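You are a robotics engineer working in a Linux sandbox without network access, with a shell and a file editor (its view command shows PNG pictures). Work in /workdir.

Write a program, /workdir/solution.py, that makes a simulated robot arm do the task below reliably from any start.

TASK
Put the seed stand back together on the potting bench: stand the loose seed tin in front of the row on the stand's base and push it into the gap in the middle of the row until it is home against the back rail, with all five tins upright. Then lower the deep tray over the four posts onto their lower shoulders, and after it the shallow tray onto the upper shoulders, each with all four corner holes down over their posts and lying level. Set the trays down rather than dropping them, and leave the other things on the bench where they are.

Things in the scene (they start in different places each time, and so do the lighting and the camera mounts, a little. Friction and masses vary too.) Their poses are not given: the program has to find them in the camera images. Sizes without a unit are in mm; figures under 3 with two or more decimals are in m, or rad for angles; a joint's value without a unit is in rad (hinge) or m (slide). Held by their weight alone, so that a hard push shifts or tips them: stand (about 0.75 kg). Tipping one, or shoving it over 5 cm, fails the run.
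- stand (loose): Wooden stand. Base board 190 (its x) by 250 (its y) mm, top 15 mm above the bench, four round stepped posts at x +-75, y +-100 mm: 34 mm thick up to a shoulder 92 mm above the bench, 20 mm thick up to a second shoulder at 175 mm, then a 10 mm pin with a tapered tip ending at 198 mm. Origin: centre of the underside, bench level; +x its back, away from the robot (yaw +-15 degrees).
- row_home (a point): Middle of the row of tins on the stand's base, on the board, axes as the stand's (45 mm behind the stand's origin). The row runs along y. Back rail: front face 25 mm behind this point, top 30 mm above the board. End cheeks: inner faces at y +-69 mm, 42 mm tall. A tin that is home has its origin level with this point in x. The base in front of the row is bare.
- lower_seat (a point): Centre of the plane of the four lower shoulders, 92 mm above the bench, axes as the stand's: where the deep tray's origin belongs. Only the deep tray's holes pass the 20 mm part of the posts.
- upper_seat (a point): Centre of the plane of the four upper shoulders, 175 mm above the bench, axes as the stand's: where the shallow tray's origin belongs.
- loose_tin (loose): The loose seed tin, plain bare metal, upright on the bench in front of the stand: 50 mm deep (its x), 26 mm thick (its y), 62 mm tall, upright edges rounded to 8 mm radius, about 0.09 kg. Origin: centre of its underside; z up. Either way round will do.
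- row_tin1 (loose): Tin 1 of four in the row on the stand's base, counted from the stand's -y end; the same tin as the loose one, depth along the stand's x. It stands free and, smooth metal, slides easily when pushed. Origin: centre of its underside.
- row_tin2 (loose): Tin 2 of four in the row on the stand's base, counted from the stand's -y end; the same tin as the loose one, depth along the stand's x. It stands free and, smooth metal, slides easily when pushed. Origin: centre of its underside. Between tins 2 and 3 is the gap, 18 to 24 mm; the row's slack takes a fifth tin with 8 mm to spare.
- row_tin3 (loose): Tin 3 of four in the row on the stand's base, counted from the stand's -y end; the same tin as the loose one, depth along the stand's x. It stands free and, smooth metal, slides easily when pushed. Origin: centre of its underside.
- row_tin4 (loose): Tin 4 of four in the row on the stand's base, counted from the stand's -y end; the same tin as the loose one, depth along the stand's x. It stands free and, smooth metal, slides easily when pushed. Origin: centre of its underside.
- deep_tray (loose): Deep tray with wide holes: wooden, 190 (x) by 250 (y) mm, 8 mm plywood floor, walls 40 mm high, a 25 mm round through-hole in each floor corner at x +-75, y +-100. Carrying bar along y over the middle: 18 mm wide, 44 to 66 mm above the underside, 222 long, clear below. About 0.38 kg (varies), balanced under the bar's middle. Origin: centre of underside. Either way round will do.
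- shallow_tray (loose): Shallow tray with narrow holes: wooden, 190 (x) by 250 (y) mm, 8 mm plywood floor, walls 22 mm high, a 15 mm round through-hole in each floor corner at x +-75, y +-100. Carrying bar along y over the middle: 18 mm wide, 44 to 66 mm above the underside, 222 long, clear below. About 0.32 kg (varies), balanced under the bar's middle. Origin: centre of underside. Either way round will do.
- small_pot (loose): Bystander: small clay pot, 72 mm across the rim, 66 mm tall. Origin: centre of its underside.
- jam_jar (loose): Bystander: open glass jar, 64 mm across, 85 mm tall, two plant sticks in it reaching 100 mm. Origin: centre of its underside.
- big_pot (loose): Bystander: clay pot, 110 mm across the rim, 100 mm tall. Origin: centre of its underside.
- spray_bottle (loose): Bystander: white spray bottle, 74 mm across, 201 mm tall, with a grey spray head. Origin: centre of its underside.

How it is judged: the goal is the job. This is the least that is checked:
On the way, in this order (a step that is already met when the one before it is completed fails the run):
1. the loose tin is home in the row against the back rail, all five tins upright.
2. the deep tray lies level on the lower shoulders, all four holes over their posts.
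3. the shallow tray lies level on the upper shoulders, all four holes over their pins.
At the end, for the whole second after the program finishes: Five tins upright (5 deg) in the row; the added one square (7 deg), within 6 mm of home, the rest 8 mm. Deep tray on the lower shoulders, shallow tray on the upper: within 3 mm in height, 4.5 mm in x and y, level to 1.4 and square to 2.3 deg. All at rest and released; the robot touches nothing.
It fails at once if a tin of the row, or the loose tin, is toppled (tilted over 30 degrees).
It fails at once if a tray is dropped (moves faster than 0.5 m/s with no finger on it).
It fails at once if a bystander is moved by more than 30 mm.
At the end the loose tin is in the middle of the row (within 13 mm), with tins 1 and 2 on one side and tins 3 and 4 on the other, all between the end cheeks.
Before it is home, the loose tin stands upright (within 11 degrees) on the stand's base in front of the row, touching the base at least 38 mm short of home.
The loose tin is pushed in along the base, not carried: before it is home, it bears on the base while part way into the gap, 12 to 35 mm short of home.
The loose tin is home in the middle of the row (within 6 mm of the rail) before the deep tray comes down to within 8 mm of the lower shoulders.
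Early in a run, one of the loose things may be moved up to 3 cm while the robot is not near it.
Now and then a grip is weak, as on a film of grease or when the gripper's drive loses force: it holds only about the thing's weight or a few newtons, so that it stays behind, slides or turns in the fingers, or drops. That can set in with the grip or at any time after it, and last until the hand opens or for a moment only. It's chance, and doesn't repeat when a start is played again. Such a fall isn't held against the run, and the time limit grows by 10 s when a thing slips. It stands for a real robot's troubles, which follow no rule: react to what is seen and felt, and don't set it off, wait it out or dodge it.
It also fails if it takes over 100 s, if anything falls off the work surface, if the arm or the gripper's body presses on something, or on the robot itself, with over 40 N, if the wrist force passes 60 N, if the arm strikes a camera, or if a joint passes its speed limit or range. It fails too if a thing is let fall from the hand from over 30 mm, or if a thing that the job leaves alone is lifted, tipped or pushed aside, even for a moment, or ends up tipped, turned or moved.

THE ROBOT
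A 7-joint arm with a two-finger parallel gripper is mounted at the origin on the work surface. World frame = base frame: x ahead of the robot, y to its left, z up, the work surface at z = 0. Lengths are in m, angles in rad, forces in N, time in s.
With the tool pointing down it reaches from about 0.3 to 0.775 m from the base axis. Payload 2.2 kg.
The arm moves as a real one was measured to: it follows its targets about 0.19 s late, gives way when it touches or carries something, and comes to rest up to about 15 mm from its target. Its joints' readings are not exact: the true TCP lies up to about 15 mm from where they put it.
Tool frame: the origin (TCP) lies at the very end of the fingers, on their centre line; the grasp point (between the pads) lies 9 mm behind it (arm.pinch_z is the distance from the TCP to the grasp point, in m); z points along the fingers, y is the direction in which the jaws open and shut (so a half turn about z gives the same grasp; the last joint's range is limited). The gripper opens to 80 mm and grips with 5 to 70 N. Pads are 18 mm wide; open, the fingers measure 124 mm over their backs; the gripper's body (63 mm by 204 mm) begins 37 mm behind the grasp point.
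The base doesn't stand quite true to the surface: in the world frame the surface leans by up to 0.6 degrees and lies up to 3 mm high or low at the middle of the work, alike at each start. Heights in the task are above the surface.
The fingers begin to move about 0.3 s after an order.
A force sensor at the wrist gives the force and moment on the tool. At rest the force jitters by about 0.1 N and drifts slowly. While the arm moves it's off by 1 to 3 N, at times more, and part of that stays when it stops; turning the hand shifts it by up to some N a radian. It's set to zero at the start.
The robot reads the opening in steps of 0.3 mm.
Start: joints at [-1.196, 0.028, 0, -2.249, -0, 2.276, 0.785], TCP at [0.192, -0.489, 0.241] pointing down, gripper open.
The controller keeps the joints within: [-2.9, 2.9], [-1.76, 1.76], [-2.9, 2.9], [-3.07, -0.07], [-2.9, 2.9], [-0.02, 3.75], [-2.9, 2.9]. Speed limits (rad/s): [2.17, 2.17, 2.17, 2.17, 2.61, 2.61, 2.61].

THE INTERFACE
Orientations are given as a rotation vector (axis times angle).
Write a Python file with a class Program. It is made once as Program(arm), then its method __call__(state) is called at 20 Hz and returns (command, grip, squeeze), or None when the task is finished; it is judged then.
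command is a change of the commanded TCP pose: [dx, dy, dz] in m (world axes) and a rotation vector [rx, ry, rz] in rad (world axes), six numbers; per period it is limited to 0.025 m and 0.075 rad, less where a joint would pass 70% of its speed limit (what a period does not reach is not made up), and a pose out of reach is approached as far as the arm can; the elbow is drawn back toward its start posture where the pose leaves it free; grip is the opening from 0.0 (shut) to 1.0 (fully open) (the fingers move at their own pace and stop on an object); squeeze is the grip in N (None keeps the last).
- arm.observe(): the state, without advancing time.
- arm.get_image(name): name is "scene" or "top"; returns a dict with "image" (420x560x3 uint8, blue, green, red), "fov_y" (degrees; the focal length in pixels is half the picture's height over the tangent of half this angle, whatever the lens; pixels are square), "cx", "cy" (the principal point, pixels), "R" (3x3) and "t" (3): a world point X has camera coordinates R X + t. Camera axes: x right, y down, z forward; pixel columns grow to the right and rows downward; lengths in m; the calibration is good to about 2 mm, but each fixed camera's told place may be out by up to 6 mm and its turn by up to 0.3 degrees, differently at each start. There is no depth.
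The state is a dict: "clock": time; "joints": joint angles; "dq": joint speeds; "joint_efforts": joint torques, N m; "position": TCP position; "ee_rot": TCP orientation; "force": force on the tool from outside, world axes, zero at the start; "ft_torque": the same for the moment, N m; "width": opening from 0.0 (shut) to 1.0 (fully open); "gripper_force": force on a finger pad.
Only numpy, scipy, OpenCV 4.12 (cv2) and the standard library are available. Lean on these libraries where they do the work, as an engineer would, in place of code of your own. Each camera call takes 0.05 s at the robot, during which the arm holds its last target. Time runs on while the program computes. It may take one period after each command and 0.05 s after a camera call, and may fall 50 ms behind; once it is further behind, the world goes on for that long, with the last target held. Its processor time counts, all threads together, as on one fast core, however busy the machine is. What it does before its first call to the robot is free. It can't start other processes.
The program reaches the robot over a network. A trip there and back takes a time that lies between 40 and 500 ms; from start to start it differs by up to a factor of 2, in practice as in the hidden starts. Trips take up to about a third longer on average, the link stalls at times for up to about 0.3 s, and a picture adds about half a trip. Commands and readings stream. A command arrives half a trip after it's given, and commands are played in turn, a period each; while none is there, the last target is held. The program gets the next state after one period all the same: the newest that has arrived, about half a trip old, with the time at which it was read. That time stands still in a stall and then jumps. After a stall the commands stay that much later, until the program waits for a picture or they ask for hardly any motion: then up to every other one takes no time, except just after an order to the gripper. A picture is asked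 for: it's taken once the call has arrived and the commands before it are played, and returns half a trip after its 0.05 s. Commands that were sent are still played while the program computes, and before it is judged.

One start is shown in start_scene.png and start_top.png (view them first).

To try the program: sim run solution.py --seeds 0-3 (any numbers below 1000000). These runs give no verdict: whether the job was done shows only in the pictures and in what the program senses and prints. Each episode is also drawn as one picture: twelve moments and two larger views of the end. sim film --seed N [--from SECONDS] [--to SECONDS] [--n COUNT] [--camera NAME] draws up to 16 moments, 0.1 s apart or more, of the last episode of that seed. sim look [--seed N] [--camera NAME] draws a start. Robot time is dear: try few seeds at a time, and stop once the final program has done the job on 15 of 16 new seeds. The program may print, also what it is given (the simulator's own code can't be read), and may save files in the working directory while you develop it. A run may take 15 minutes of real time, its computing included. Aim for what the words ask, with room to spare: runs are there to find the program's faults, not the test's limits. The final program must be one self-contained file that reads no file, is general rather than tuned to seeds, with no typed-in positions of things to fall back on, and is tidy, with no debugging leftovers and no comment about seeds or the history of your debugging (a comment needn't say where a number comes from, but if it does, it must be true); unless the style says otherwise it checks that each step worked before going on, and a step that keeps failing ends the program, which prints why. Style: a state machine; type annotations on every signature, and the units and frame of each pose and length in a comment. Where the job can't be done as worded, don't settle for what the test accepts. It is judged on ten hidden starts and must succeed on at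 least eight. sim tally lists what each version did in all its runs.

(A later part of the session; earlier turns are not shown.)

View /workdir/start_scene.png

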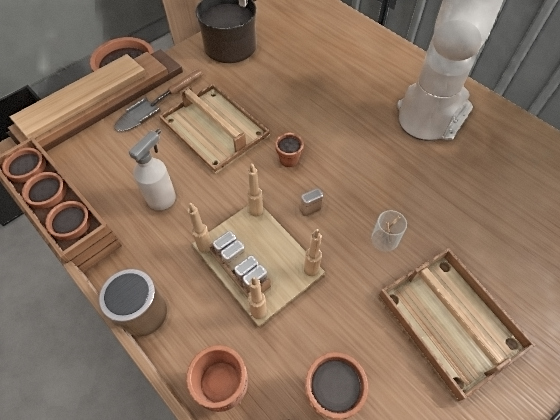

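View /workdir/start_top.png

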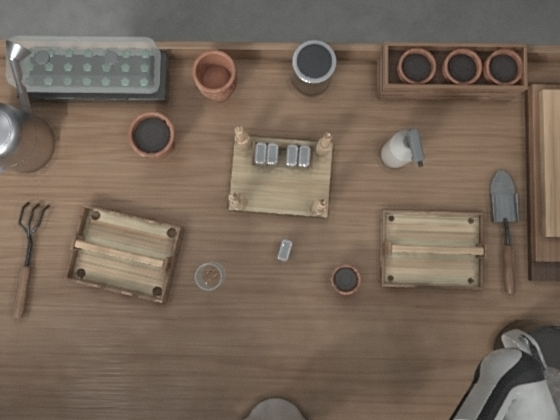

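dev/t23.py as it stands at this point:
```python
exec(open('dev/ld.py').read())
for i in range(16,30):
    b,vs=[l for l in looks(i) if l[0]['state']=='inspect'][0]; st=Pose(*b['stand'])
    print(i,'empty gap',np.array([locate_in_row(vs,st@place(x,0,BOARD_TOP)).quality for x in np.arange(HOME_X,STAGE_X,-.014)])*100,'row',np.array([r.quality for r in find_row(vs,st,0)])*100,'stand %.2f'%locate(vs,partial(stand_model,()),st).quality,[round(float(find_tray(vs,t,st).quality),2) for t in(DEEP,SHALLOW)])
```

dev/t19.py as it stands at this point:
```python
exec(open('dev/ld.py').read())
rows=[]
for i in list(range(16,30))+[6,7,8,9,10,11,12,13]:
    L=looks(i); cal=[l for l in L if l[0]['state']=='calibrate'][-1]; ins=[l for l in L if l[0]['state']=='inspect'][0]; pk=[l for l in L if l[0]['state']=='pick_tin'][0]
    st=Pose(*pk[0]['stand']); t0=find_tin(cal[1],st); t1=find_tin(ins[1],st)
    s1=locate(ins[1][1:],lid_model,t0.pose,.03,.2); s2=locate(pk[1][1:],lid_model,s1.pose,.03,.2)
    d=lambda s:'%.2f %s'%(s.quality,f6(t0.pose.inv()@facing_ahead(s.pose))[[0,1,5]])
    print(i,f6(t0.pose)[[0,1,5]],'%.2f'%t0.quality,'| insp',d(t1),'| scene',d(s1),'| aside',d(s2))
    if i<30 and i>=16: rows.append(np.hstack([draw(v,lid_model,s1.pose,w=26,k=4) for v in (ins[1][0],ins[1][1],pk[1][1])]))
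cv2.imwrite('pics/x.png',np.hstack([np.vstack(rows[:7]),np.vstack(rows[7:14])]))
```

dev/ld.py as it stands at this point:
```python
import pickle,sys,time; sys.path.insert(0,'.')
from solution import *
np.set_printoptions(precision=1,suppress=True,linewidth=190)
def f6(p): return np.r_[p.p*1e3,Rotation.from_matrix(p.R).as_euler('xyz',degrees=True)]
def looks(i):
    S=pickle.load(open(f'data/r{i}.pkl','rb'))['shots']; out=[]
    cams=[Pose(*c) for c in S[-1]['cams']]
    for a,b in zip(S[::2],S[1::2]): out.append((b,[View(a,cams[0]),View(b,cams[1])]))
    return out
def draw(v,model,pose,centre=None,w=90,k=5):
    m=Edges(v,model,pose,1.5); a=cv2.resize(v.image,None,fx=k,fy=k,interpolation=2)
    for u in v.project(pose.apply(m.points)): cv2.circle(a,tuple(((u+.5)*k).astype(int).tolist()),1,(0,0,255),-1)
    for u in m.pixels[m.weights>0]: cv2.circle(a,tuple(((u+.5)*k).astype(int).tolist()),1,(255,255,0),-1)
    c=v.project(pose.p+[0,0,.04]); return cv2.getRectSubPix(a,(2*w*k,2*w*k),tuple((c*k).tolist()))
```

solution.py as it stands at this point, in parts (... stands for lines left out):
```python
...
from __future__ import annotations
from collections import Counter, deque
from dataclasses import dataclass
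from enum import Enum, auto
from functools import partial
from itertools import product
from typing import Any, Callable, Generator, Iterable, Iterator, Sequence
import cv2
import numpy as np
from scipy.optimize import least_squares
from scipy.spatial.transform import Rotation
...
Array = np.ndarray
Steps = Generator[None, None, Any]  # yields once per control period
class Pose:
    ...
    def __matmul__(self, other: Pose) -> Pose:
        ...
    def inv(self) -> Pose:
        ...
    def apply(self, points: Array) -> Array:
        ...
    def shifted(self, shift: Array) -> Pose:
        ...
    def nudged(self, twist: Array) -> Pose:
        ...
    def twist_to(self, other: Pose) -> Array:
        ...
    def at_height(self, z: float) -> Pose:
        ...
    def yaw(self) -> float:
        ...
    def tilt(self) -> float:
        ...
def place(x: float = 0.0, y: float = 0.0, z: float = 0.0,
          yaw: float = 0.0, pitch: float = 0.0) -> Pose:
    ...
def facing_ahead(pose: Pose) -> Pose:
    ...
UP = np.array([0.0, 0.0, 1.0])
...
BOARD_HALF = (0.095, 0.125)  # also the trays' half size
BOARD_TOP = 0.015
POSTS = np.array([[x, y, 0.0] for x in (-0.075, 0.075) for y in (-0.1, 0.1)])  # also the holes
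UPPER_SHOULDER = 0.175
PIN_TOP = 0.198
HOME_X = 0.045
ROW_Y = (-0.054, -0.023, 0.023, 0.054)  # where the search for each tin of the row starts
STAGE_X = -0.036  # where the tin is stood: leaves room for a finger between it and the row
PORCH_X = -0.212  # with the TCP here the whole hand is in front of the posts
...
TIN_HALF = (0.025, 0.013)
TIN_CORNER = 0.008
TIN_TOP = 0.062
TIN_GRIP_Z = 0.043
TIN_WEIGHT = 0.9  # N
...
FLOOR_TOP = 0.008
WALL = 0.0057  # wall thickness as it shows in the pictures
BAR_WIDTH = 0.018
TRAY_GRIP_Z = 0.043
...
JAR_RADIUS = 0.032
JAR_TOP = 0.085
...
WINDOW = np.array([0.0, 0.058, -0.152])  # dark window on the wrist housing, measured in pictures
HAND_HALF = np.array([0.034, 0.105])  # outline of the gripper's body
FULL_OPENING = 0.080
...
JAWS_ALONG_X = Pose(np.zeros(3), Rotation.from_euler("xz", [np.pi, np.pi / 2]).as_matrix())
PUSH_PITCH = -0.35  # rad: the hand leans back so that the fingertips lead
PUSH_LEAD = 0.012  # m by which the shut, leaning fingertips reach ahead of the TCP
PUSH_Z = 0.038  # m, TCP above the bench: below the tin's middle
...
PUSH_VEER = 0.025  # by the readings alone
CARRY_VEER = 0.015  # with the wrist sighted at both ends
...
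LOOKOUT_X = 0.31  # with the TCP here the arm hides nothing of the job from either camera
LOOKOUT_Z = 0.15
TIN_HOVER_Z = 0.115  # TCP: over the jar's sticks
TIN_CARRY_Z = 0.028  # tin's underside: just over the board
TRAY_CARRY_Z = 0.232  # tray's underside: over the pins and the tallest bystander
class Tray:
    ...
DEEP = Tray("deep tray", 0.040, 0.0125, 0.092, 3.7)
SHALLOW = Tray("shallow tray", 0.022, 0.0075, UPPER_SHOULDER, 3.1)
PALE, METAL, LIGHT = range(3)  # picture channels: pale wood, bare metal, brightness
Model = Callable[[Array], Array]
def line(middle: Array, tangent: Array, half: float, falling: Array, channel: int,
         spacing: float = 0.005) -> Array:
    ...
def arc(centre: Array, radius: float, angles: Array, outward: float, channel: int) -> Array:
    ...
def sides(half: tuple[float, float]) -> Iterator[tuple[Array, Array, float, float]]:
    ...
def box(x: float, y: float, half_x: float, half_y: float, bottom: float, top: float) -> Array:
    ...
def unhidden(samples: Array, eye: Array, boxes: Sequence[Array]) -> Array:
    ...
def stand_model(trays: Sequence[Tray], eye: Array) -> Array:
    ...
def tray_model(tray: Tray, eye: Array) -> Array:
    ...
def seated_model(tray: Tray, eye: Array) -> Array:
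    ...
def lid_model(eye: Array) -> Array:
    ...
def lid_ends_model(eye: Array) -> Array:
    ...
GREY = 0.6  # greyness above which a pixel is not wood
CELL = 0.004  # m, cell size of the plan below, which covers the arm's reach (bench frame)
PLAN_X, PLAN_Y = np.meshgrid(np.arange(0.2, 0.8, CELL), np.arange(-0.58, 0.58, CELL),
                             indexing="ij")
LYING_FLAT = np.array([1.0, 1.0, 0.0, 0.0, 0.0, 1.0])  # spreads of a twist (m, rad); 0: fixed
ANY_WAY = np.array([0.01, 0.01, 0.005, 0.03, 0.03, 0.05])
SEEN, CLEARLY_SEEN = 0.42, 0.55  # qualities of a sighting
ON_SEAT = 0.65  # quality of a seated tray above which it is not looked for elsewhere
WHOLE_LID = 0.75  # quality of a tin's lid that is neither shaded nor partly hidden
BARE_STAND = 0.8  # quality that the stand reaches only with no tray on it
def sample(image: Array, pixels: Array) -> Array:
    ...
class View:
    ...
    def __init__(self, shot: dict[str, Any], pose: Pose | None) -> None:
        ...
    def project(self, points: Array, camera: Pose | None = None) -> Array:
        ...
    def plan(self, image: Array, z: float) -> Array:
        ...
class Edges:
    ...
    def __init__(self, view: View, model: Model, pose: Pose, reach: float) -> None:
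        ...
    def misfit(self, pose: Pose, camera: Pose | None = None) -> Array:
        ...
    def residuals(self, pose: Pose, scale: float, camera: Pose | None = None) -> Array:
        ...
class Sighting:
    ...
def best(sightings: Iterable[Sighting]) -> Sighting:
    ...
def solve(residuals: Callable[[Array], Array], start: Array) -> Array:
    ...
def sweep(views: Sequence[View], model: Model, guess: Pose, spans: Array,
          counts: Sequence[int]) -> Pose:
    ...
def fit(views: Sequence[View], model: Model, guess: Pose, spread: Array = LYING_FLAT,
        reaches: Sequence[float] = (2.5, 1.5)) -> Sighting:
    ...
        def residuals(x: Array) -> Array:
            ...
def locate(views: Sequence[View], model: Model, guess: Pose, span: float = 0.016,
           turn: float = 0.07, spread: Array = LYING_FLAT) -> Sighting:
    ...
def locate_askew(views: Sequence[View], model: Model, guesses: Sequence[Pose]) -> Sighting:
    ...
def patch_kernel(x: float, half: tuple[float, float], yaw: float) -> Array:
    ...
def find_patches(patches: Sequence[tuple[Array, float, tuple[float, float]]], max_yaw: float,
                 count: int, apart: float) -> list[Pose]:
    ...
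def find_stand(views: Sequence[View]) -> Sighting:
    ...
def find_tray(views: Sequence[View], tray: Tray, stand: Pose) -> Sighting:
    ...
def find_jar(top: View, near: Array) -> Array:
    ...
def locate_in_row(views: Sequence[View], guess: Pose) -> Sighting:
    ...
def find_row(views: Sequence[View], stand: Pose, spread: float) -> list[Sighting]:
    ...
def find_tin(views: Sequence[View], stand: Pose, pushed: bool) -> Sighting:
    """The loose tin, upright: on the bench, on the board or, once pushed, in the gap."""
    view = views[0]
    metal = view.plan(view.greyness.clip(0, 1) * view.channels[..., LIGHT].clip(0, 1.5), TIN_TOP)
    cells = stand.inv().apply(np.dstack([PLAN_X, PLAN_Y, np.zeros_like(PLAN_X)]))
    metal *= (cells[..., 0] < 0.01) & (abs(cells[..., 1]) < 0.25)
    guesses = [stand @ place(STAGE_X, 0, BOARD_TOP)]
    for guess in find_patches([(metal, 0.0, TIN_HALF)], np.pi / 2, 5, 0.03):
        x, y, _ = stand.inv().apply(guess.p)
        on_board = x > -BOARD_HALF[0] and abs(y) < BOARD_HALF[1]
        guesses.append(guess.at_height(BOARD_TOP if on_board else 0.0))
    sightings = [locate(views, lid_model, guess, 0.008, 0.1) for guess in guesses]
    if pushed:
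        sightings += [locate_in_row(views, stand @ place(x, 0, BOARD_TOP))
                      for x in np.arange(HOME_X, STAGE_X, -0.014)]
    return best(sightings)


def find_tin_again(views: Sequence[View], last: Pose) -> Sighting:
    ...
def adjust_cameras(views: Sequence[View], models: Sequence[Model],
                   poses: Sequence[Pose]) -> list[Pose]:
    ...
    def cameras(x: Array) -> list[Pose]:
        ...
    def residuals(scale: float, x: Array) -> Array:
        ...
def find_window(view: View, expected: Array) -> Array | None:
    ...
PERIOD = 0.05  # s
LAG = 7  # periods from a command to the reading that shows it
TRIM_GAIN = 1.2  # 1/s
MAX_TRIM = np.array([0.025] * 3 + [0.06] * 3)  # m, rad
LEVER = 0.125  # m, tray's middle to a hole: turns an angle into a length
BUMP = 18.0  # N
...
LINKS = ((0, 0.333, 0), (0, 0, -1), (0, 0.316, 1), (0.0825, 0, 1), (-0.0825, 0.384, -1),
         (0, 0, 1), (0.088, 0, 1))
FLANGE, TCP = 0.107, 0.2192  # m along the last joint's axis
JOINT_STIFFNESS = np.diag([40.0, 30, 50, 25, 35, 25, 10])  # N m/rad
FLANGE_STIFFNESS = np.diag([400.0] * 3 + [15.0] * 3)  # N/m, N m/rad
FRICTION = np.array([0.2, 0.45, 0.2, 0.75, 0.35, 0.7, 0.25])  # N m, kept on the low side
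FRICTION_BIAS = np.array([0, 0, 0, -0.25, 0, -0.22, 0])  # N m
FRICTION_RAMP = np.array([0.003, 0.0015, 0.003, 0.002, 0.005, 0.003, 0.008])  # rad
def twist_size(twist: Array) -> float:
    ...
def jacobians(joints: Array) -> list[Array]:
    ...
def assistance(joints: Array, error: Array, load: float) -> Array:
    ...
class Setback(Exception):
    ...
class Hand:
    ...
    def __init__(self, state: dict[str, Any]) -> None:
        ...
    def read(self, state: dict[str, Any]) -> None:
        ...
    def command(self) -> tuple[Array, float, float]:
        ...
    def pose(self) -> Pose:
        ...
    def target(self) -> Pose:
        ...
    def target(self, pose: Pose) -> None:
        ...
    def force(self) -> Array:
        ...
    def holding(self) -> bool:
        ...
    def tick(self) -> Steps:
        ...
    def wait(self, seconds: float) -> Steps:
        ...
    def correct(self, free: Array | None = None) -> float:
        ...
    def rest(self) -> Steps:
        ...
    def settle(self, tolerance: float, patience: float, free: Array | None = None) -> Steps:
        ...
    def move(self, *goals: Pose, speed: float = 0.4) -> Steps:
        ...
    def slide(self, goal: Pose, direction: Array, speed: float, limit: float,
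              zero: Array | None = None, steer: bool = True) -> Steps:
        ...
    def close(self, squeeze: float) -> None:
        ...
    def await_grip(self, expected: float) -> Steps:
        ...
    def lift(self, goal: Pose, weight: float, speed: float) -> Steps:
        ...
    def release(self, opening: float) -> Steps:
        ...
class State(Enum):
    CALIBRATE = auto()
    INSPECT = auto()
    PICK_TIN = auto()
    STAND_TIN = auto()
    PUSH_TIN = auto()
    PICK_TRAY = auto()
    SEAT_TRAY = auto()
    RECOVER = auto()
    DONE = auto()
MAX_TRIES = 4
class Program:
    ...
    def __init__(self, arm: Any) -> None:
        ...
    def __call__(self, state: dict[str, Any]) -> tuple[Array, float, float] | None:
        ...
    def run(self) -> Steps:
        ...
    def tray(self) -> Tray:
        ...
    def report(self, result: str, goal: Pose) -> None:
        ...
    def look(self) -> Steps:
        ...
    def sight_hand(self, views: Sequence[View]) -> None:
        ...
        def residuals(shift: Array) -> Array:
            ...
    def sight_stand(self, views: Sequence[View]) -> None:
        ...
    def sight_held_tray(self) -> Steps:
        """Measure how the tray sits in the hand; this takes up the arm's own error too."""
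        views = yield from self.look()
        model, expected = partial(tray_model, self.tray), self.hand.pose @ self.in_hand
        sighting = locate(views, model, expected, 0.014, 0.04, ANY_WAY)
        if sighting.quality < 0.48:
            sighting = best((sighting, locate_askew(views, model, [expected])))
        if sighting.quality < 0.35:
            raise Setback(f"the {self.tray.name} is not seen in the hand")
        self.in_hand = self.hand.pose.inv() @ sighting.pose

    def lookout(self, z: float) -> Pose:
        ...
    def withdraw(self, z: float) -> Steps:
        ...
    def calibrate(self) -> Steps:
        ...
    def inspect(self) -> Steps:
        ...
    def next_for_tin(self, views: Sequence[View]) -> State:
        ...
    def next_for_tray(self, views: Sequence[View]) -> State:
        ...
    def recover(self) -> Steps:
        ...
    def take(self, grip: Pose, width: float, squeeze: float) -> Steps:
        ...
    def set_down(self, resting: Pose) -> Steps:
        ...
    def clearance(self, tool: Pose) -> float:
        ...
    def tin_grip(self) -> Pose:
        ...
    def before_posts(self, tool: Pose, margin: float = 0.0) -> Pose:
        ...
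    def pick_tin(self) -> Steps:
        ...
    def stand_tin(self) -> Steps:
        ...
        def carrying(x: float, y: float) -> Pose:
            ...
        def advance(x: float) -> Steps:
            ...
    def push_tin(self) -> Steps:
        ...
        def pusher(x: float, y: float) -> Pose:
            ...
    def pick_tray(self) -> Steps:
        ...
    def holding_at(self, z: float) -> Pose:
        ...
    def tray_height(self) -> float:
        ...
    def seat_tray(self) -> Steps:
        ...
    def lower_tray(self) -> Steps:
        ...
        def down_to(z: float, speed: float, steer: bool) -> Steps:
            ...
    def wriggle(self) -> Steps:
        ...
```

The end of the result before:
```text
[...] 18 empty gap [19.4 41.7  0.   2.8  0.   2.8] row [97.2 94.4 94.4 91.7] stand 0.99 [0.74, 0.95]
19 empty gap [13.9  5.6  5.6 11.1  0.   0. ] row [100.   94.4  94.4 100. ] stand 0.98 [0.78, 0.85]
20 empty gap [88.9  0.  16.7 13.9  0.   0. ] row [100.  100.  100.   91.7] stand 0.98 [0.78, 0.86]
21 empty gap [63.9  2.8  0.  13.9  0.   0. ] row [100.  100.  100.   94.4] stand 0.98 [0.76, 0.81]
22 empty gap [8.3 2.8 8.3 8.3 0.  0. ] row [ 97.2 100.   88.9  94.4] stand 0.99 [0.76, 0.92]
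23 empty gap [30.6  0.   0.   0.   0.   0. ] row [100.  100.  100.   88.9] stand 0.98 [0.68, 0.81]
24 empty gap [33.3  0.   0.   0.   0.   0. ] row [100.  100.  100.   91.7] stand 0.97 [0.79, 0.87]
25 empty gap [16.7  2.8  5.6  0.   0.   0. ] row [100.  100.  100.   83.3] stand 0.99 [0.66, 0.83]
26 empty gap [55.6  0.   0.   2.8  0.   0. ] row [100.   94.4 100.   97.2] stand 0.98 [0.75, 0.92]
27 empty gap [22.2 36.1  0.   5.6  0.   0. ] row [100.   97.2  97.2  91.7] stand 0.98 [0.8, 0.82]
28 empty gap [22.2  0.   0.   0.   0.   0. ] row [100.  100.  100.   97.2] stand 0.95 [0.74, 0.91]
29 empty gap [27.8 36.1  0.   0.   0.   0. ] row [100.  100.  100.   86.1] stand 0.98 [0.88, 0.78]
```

```bash
cd /workdir && python3 - <<'E'
s=open('solution.py').read()
def rep(a,b):
    global s
    assert s.count(a)==1,a
    s=s.replace(a,b)
rep('''    if pushed:
        sightings += [locate_in_row(views, stand @ place(x, 0, BOARD_TOP))
                      for x in np.arange(HOME_X, STAGE_X, -0.014)]
''','''    for x in np.arange(HOME_X, STAGE_X, -0.014) if pushed else ():
        sighting = locate_in_row(views, stand @ place(x, 0, BOARD_TOP))
        if abs(stand.inv().apply(sighting.pose.p)[1]) < 0.01:  # else it is a tin of the row
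            sightings.append(sighting)
''')
open('solution.py','w').write(s)
E
cat > dev/t23.py <<'E'
exec(open('dev/ld.py').read())
for i in range(16,30):
    b,vs=[l for l in looks(i) if l[0]['state']=='inspect'][0]; st=Pose(*b['stand'])
    S=[locate_in_row(vs,st@place(x,0,BOARD_TOP)) for x in np.arange(HOME_X,STAGE_X,-.014)]
    print(i,max([round(float(s.quality),2) for s in S if abs(st.inv().apply(s.pose.p)[1])<.01]),end='; ')
E
python3 dev/t23.py; awk 'length>100' solution.py; sim run solution.py --seeds 101-102
```

```text
16 0.03; 17 0.03; 18 0.19; 19 0.14; 20 0.0; 21 0.0; 22 0.08; 23 0.0; 24 0.0; 25 0.03; 26 0.0; 27 0.06; 28 0.22; 29 0.0; seed 101: ran (72.95 s, 1.99 s of it while the program computed)
  peaks (forces smoothed over 0.04 s; joint_speed as a share of its limit): {'wrist_N': 6.92, 'joint_speed': 0.62}
  printed:
    37.2 s: the tin is home; off by [-0.4  0.   0. ] mm, turned -1.4 deg, tilted 0.0 deg.
    55.5 s: the deep tray is seated; off by [-0.2 -1.9 -1. ] mm, turned -0.6 deg, tilted 0.3 deg.
    71.6 s: the shallow tray is seated; off by [-0.5 -0.9 -0.3] mm, turned -0.4 deg, tilted 0.3 deg.
    The stand is back together.
seed 102: ran (75.58 s, 2.22 s of it while the program computed)
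  peaks (forces smoothed over 0.04 s; joint_speed as a share of its limit): {'wrist_N': 7.62, 'joint_speed': 0.56}
  printed:
    28.8 s: the tin is home; off by [-0.2 -0.   0. ] mm, turned -1.6 deg, tilted 0.0 deg.
    48.0 s: the deep tray is seated; off by [-1.1 -1.   0.8] mm, turned -0.5 deg, tilted 0.3 deg.
    53.4 s, SEAT_TRAY: the grip went weak.
    74.2 s: the shallow tray is seated; off by [ 0.3 -1.3  0.6] mm, turned -0.1 deg, tilted 0.3 deg.
    The stand is back together.
seed 101 drawn, picture: /workdir/pics/film_52_101.png
seed 102 drawn, picture: /workdir/pics/film_52_102.png
2 run
```

```bash
cd /workdir && cat > dev/t24.py <<'E'
exec(open('dev/ld.py').read())
for i in (0,1,2,3,4,5,10,11,12,13,14,15):
    o=[]
    for b,vs in looks(i):
        st=Pose(*b['stand']); tray=(DEEP,SHALLOW)[min(b['seated'],1)]; m=partial(tray_model,tray); H=Pose(*b['hand'])
        if b['state']=='pick_tray':
            g=facing_ahead(H@JAWS_ALONG_X.inv()); g=place(g.p[0],g.p[1],0,yaw=g.yaw)
            if H.p[2]>.1 and H.p[2]<.2: o.append('pick %.2f w%d'%(locate(vs,m,g).quality,sum(find_window(v,H.apply(WINDOW)) is not None for v in vs)))
        if b['state']=='seat_tray': o.append('held %.2f'%locate(vs,m,H@Pose(*b['in_hand']),.014,.04,ANY_WAY).quality)
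    print(i,*o,sep=' | ')
E
python3 dev/t24.py
```

```bash
cd /workdir && sim run solution.py --seeds 104-107
```

```text
Traceback (most recent call last):
  File "/workdir/dev/t24.py", line 5, in <module>
    st=Pose(*b['stand']); tray=(DEEP,SHALLOW)[min(b['seated'],1)]; m=partial(tray_model,tray); H=Pose(*b['hand'])
TypeError: solution.Pose() argument after * must be an iterable, not NoneType
```

```text
seed 104: ran (65.6 s, 1.83 s of it while the program computed)
  peaks (forces smoothed over 0.04 s; joint_speed as a share of its limit): {'wrist_N': 7.6, 'joint_speed': 0.6}
  printed:
    29.6 s: the tin is home; off by [-0.5  0.   0. ] mm, turned -2.5 deg, tilted 0.0 deg.
    47.6 s: the deep tray is seated; off by [ 0.1 -2.3 -0.5] mm, turned -0.5 deg, tilted 0.3 deg.
    64.3 s: the shallow tray is seated; off by [ 0.7 -1.1 -1.6] mm, turned -0.5 deg, tilted 0.4 deg.
    The stand is back together.
seed 105: ran (87.38 s, 2.42 s of it while the program computed)
  peaks (forces smoothed over 0.04 s; joint_speed as a share of its limit): {'wrist_N': 6.13, 'joint_speed': 0.6}
  printed:
    40.0 s: the tin is home; off by [-0.7  0.   0. ] mm, turned 0.7 deg, tilted 0.0 deg.
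    45.8 s, SEAT_TRAY: the grip went weak.
    68.8 s: the deep tray is seated; off by [-1.  -2.4  0. ] mm, turned -0.4 deg, tilted 0.5 deg.
    86.0 s: the shallow tray is seated; off by [-0.2 -1.2  1.3] mm, turned -0.2 deg, tilted 0.4 deg.
    The stand is back together.
seed 106: ran (75.65 s, 2.44 s of it while the program computed)
  peaks (forces smoothed over 0.04 s; joint_speed as a share of its limit): {'wrist_N': 7.5, 'joint_speed': 0.56}
  printed:
    39.9 s: the tin is home; off by [-0.3  0.   0. ] mm, turned -1.9 deg, tilted 0.0 deg.
    57.9 s: the deep tray is seated; off by [-1.2 -1.3 -0.7] mm, turned -0.4 deg, tilted 0.4 deg.
    74.2 s: the shallow tray is seated; off by [-0.6 -2.5 -0.9] mm, turned -0.0 deg, tilted 0.1 deg.
    The stand is back together.
seed 107: ran (65.67 s, 1.94 s of it while the program computed)
  peaks (forces smoothed over 0.04 s; joint_speed as a share of its limit): {'wrist_N': 8.15, 'joint_speed': 0.59}
  printed:
    29.4 s: the tin is home; off by [-0.3  0.   0. ] mm, turned -2.3 deg, tilted 0.0 deg.
    47.0 s: the deep tray is seated; off by [-1.2 -0.9  0.1] mm, turned -0.5 deg, tilted 0.3 deg.
    64.2 s: the shallow tray is seated; off by [ 0.5 -1.4  0. ] mm, turned -0.1 deg, tilted 0.4 deg.
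    The stand is back together.
seed 104 drawn, picture: /workdir/pics/film_56_104.png
seed 105 drawn, picture: /workdir/pics/film_56_105.png
seed 106 drawn, picture: /workdir/pics/film_56_106.png
seed 107 drawn, picture: /workdir/pics/film_56_107.png
4 run
```

```bash
cd /workdir && sed -i "s/    for b,vs in looks(i):/    for b,vs in looks(i)[1:]:/" dev/t24.py && python3 dev/t24.py
```

View /workdir/pics/film_56_105.png

```text
0 | pick 0.78 w2 | held 0.63 | pick 0.79 w2 | pick 0.78 w2 | held 0.75
1 | pick 0.73 w2 | held 0.70 | pick 0.84 w1 | held 0.69
2 | pick 0.67 w2 | held 0.58 | pick 0.66 w2 | held 0.76
3 | pick 0.78 w2 | held 0.58 | pick 0.71 w2 | held 0.74
4 | pick 0.79 w2 | held 0.55 | pick 0.70 w2 | held 0.77
5 | pick 0.68 w2 | held 0.58 | pick 0.76 w2 | held 0.80
10 | pick 0.69 w2 | held 0.56 | pick 0.85 w2 | held 0.64
11 | pick 0.68 w2 | held 0.42 | pick 0.75 w2 | held 0.65
12 | pick 0.52 w2 | held 0.52 | pick 0.85 w2 | held 0.69
13 | pick 0.73 w2 | pick 0.77 w2 | held 0.71 | pick 0.79 w2 | held 0.60
14 | pick 0.69 w2 | held 0.61 | held 0.56 | pick 0.82 w2 | held 0.69 | held 0.70
15 | pick 0.77 w2 | held 0.58 | held 0.63 | pick 0.80 w2 | held 0.67 | held 0.62
```

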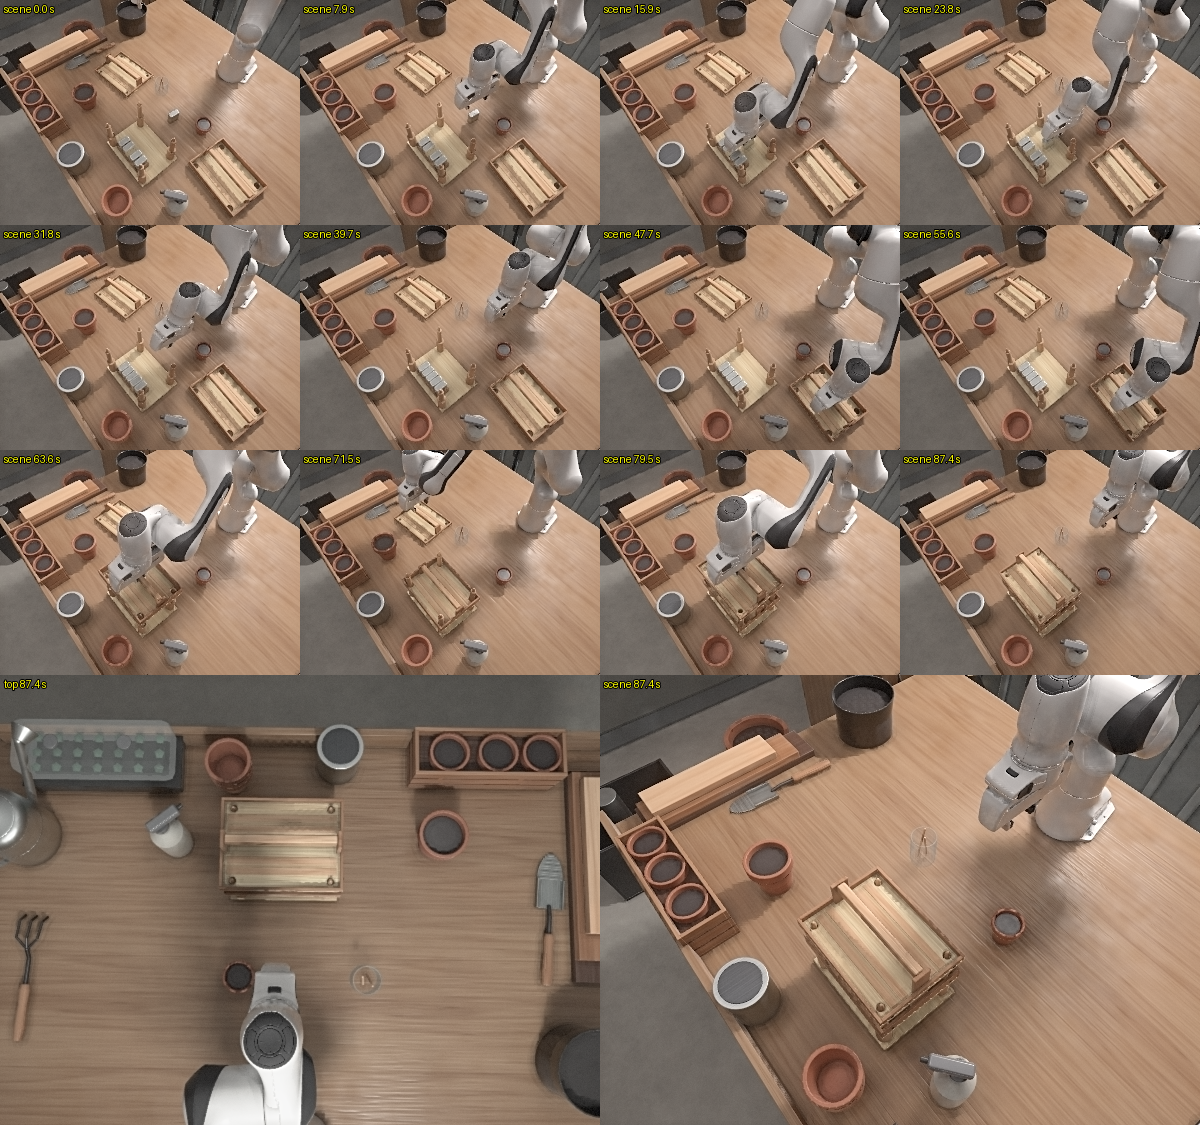

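```bash
cd /workdir && cat > dev/t25.py <<'E'
exec(open('dev/ld.py').read())
rows=[]
for i in (11,12,4):
    for b,vs in looks(i)[1:]:
        if b['state']=='seat_tray' and b['seated']==0:
            m=partial(tray_model,DEEP); H=Pose(*b['hand']); e=H@Pose(*b['in_hand']); g=locate(vs,m,e,.014,.04,ANY_WAY); g2=locate_askew(vs,m,[e]); g3=fit(vs,m,g.pose,ANY_WAY)
            print(i,g.quality,f6(e.inv()@g.pose),g2.quality,f6(e.inv()@g2.pose),g3.quality,f6(e.inv()@g3.pose),[(round(float(fit([v],m,g.pose,ANY_WAY*1e-3).quality),2),int(Edges(v,m,g.pose,1.5).visible.sum())) for v in vs])
            rows.append(np.hstack([draw(v,m,g.pose,w=w,k=k) for v,w,k in zip(vs,(84,112),(4,3))]))
cv2.imwrite('pics/x.png',np.vstack(rows[:2]))
E
python3 dev/t25.py
```

View /workdir/pics/x.png

```text
11 0.424812030075188 [-0.6  7.  -2.3  0.7  0.   0.4] 0.36082474226804123 [-0.1  8.2 13.8  5.6 -9.4 -2.6] 0.41947565543071164 [-0.6  7.1 -2.5  0.9  0.   0.4] [(0.25, 122), (0.54, 104)]
12 0.5213414634146342 [-3.3  3.7  0.1  0.1  0.4  0.5] 0.5225225225225225 [-3.3  3.9  0.2 -0.   0.4  0.5] 0.5261538461538462 [-3.4  3.2 -0.2  0.2  0.5  0.5] [(0.35, 150), (0.67, 175)]
4 0.5516014234875445 [-0.9  7.7 -1.   0.7 -0.2  0.2] 0.43548387096774194 [ -5.5   3.  -12.9  -8.2  -1.3   4.1] 0.5444839857651246 [-0.8  7.8 -0.9  0.9 -0.3  0.2] [(0.37, 145), (0.72, 136)]
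```

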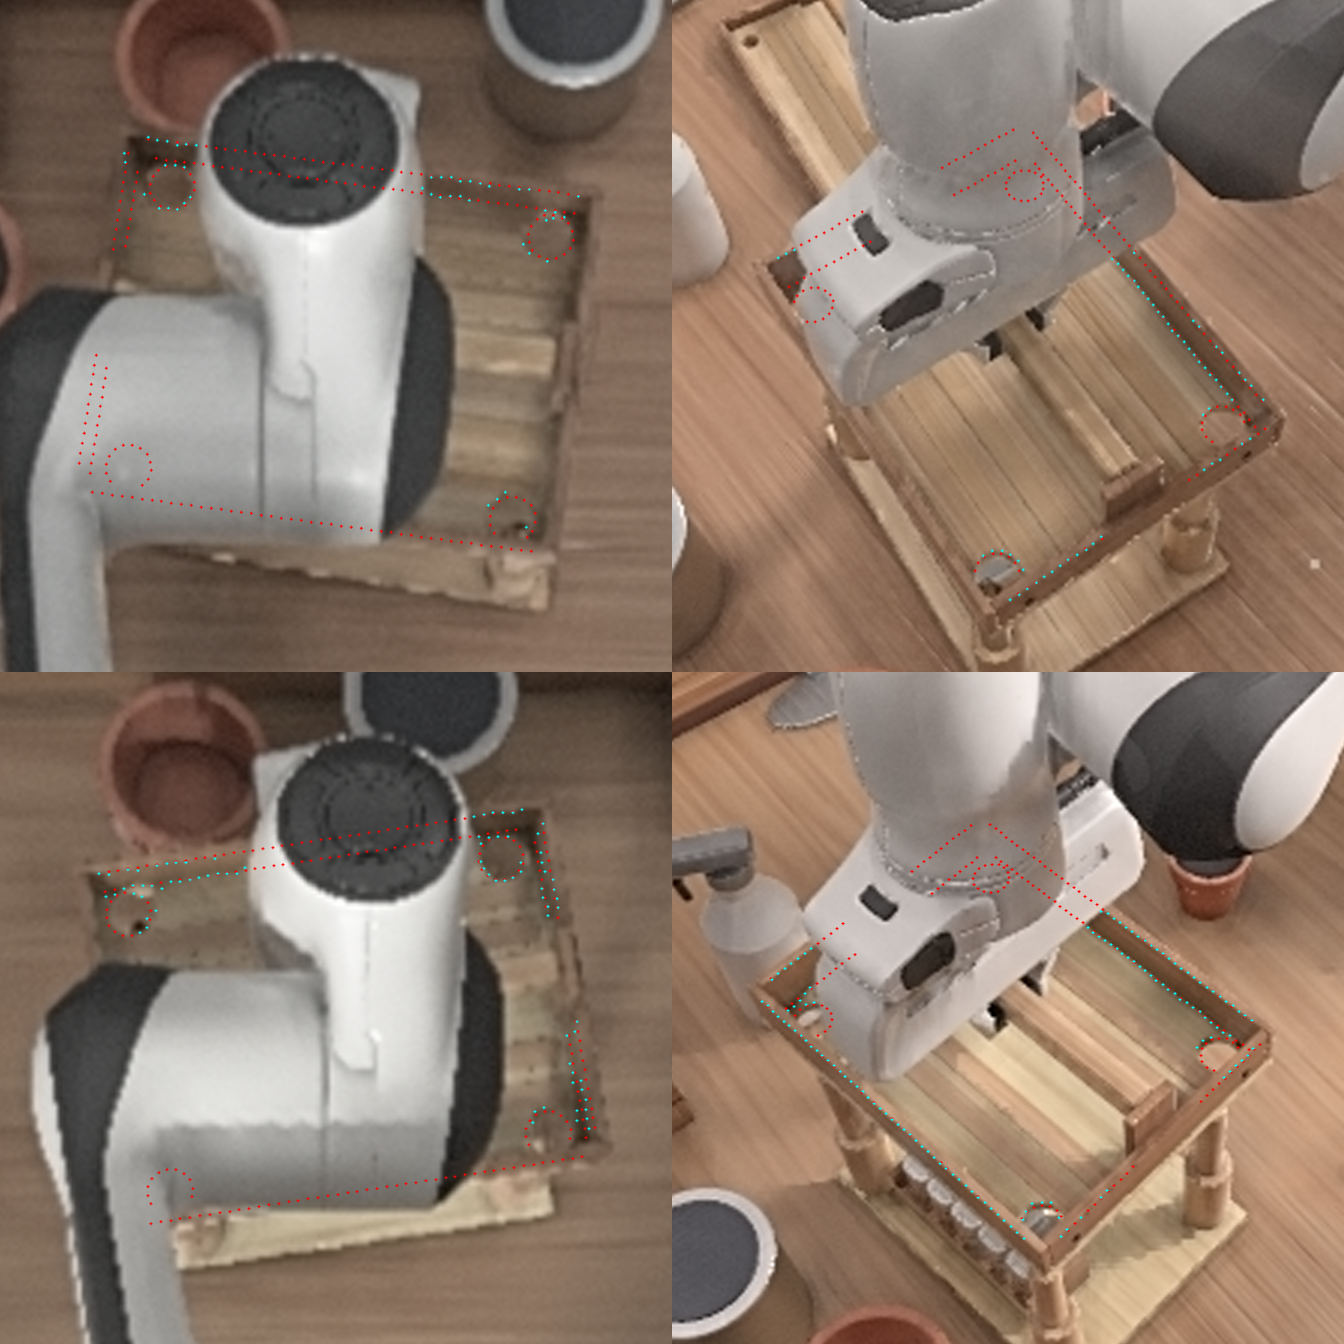

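```bash
cd /workdir && python3 - <<'E'
s=open('solution.py').read()
def rep(a,b):
    global s
    assert s.count(a)==1,a
    s=s.replace(a,b)
rep('''        if sighting.quality < 0.48:
            sighting = best((sighting, locate_askew(views, model, [expected])))
        if sighting.quality < 0.35:
''','''        if sighting.quality < SEEN:  # dim light, or it has swung in the fingers
            askew = locate_askew(views, model, [expected])
            if askew.quality > sighting.quality + 0.12:
                sighting = askew
        if sighting.quality < 0.27:
''')
open('solution.py','w').write(s)
E
cat > dev/tin2.py <<'E'

PUSH_VEER=0.045
_P=Program
class Program(_P):
    def next_for_tray(s,views): return State.DONE
    def next_for_tin(s,views):
        r=super().next_for_tin(views)
        return State.DONE if s.pushes else r
E
cat solution.py dev/wrap.py dev/tin2.py > dev/logged.py; sim run dev/logged.py --seeds 103-106 | grep -v -E "peaks|drawn"
```

```text
seed 103: ran (31.24 s, 1.18 s of it while the program computed)
  printed:
      5.0 inspect stand [629.4 -26.3  10.2] thing [-208.6   -3.3    0.     0.     0.   -18.1] gap 0.6 -> PICK_TIN
      9.6   tin in hand [ 0.2 -2.  41.8 -0.   0.3  0. ] clear 45 jar [372. 136.]
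     14.9    contact v 0.02 short 19.1 dF [-1.   0.1  2.8] at(stand) [-35.8  -4.1  57.9]
     18.0 inspect stand [629.4 -26.2  10.2] thing [-36.9   0.8  15.    0.    0.   -0.8] gap 0.6 -> PUSH_TIN
     29.7 inspect stand [642.1 -28.    7.4] thing [44.7  0.2 15.   0.   0.  -3.7] gap 0.1 -> DONE
    The stand is back together.
    saved 33
seed 104: ran (31.18 s, 1.65 s of it while the program computed)
  printed:
      4.9 inspect stand [651.7  18.  -10.8] thing [-206.9  -90.6    0.     0.     0.   -13.7] gap 0.7 -> PICK_TIN
      9.7   tin in hand [ 0.2  0.6 43.4 -0.1  0.2  0. ] clear 16 jar [ 368. -140.]
     15.4    contact v 0.02 short 24.8 dF [-0.8  0.2  2.7] at(stand) [-36.1  -1.2  65.2]
     18.3 inspect stand [651.7  18.  -10.8] thing [-40.4   0.1  15.    0.    0.   -0.5] gap 0.7 -> PUSH_TIN
     26.7    contact v 0.012 short 14.3 dF [-3.1  0.4  1.6] at(stand) [10.7 -3.  37.4]
    29.4 s: the tin is home; off by [-0.5  0.   0. ] mm, turned -1.7 deg, tilted 0.0 deg.
     29.4    tin home [44.5  0.7 -1.7] 0.89 [ 43.8 -53.    0.5] [ 44.4 -26.7   3.9] [44.5 25.9 -1.2] [43.5 52.8  0.6]
     29.4 inspect stand [653.2  17.8 -10.7] thing [44.5  0.7 15.   0.   0.  -1.7] gap -0.4 -> DONE
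    The stand is back together.
    saved 31
seed 105: ran (32.17 s, 1.57 s of it while the program computed)
  printed:
      5.2 inspect stand [647.2  43.7   0.1] thing [-209.9  -28.8    0.     0.     0.    -6.7] gap -1.0 -> PICK_TIN
     10.0   tin in hand [ 0.2  0.2 43.  -0.1  0.3 -0. ] clear 33 jar [ 372. -140.]
     16.0    contact v 0.02 short 19.4 dF [-1.2  0.1  2.2] at(stand) [-35.9  -3.1  59.5]
     19.2 inspect stand [647.4  43.6   0.1] thing [-38.7  -1.3  15.    0.    0.   -1.4] gap -1.0 -> PUSH_TIN
     27.5    contact v 0.012 short 15.3 dF [-2.7 -0.2  0.9] at(stand) [ 9.7 -4.8 37.5]
    30.3 s: the tin is home; off by [-0.6  0.   0. ] mm, turned 0.1 deg, tilted 0.0 deg.
     30.3    tin home [44.4 -2.   0.1] 0.89 [ 43.6 -53.8   0.8] [ 44.4 -28.7   3.5] [44.2 25.  -6.2] [43.7 53.2  1.4]
     30.3 inspect stand [647.8  43.7   0.1] thing [44.4 -2.  15.   0.   0.   0.1] gap -1.8 -> DONE
    The stand is back together.
    saved 32
seed 106: ran (31.22 s, 1.26 s of it while the program computed)
  printed:
      5.8 inspect stand [623.6  -3.5   8.4] thing [-199.3  -19.     0.     0.     0.    -8.7] gap 0.2 -> PICK_TIN
     10.6   tin in hand [ 0.2 -1.  42.6  0.   0.3 -0. ] clear 30 jar [ 380. -164.]
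     15.9    contact v 0.02 short 19.0 dF [-2.2  0.5  5.3] at(stand) [-36.4  -3.3  58.6]
     19.0 inspect stand [623.6  -3.5   8.4] thing [-37.8   0.3  15.    0.    0.    1.2] gap 0.2 -> PUSH_TIN
     27.0    contact v 0.012 short 16.7 dF [-2.5 -0.3  1.1] at(stand) [ 8.3 -3.6 37.3]
     29.6 inspect stand [623.6  -3.5   8.4] thing [44.7  0.9 15.   0.   0.  -3.5] gap -0.4 -> DONE
    The stand is back together.
    saved 30
4 run
```

```bash
cd /workdir && cat > dev/t26.py <<'E'
exec(open('dev/ld.py').read())
import matplotlib; 
E
python3 - <<'E'
import pickle,numpy as np,cv2,sys
sys.path.insert(0,'.')
from solution import *
ims=[]
for i in (33,31,32,30,12,10,11,13):
    d=pickle.load(open(f'data/r{i}.pkl','rb')); sh=[s for s in d['shots'] if s['state']=='push_tin'][0]; st=Pose(*sh['stand']).inv()
    L=[r for r in d['log'] if r[1]=='push_tin' and sh['clock']<r[0]<sh['clock']+7.5]
    P=np.array([st.apply(r[2]) for r in L])*1e3+[12,0,0]; T=np.array([st.apply(r[3]) for r in L])*1e3+[12,0,0]; F=np.array([st.R@r[4] for r in L]); F-=F[3:9].mean(0)
    k=P[:,0].argmax()+4
    im=np.full((260,620,3),255,np.uint8); X=lambda x:int((x+85)*4.8); 
    for f in range(-5,3): cv2.line(im,(0,80-f*30),(620,80-f*30),(200,200,200) if f else (0,0,0)); cv2.putText(im,str(f),(0,80-f*30),0,.4,(0,0,0))
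    for x in (-60,-40,-20,0,20,30): cv2.line(im,(X(x),0),(X(x),260),(0,160,0) if x==20 else (200,200,200)); cv2.putText(im,str(x),(X(x),255),0,.4,(0,0,0))
    for a,c in ((0,(0,0,255)),(1,(255,0,0)),(2,(150,150,0))): cv2.polylines(im,[np.array([(X(p[0]),80-f[a]*30) for p,f in zip(P[:k],F[:k])],np.int32)],False,c)
    cv2.putText(im,f'r{i} maxP {P[:,0].max():.1f} maxT {T[:,0].max():.1f}',(60,240),0,.5,(0,0,0)); ims.append(im)
cv2.imwrite('pics/x.png',np.hstack([np.vstack(ims[:4]),np.vstack(ims[4:])]))
E
```

View /workdir/pics/x.png

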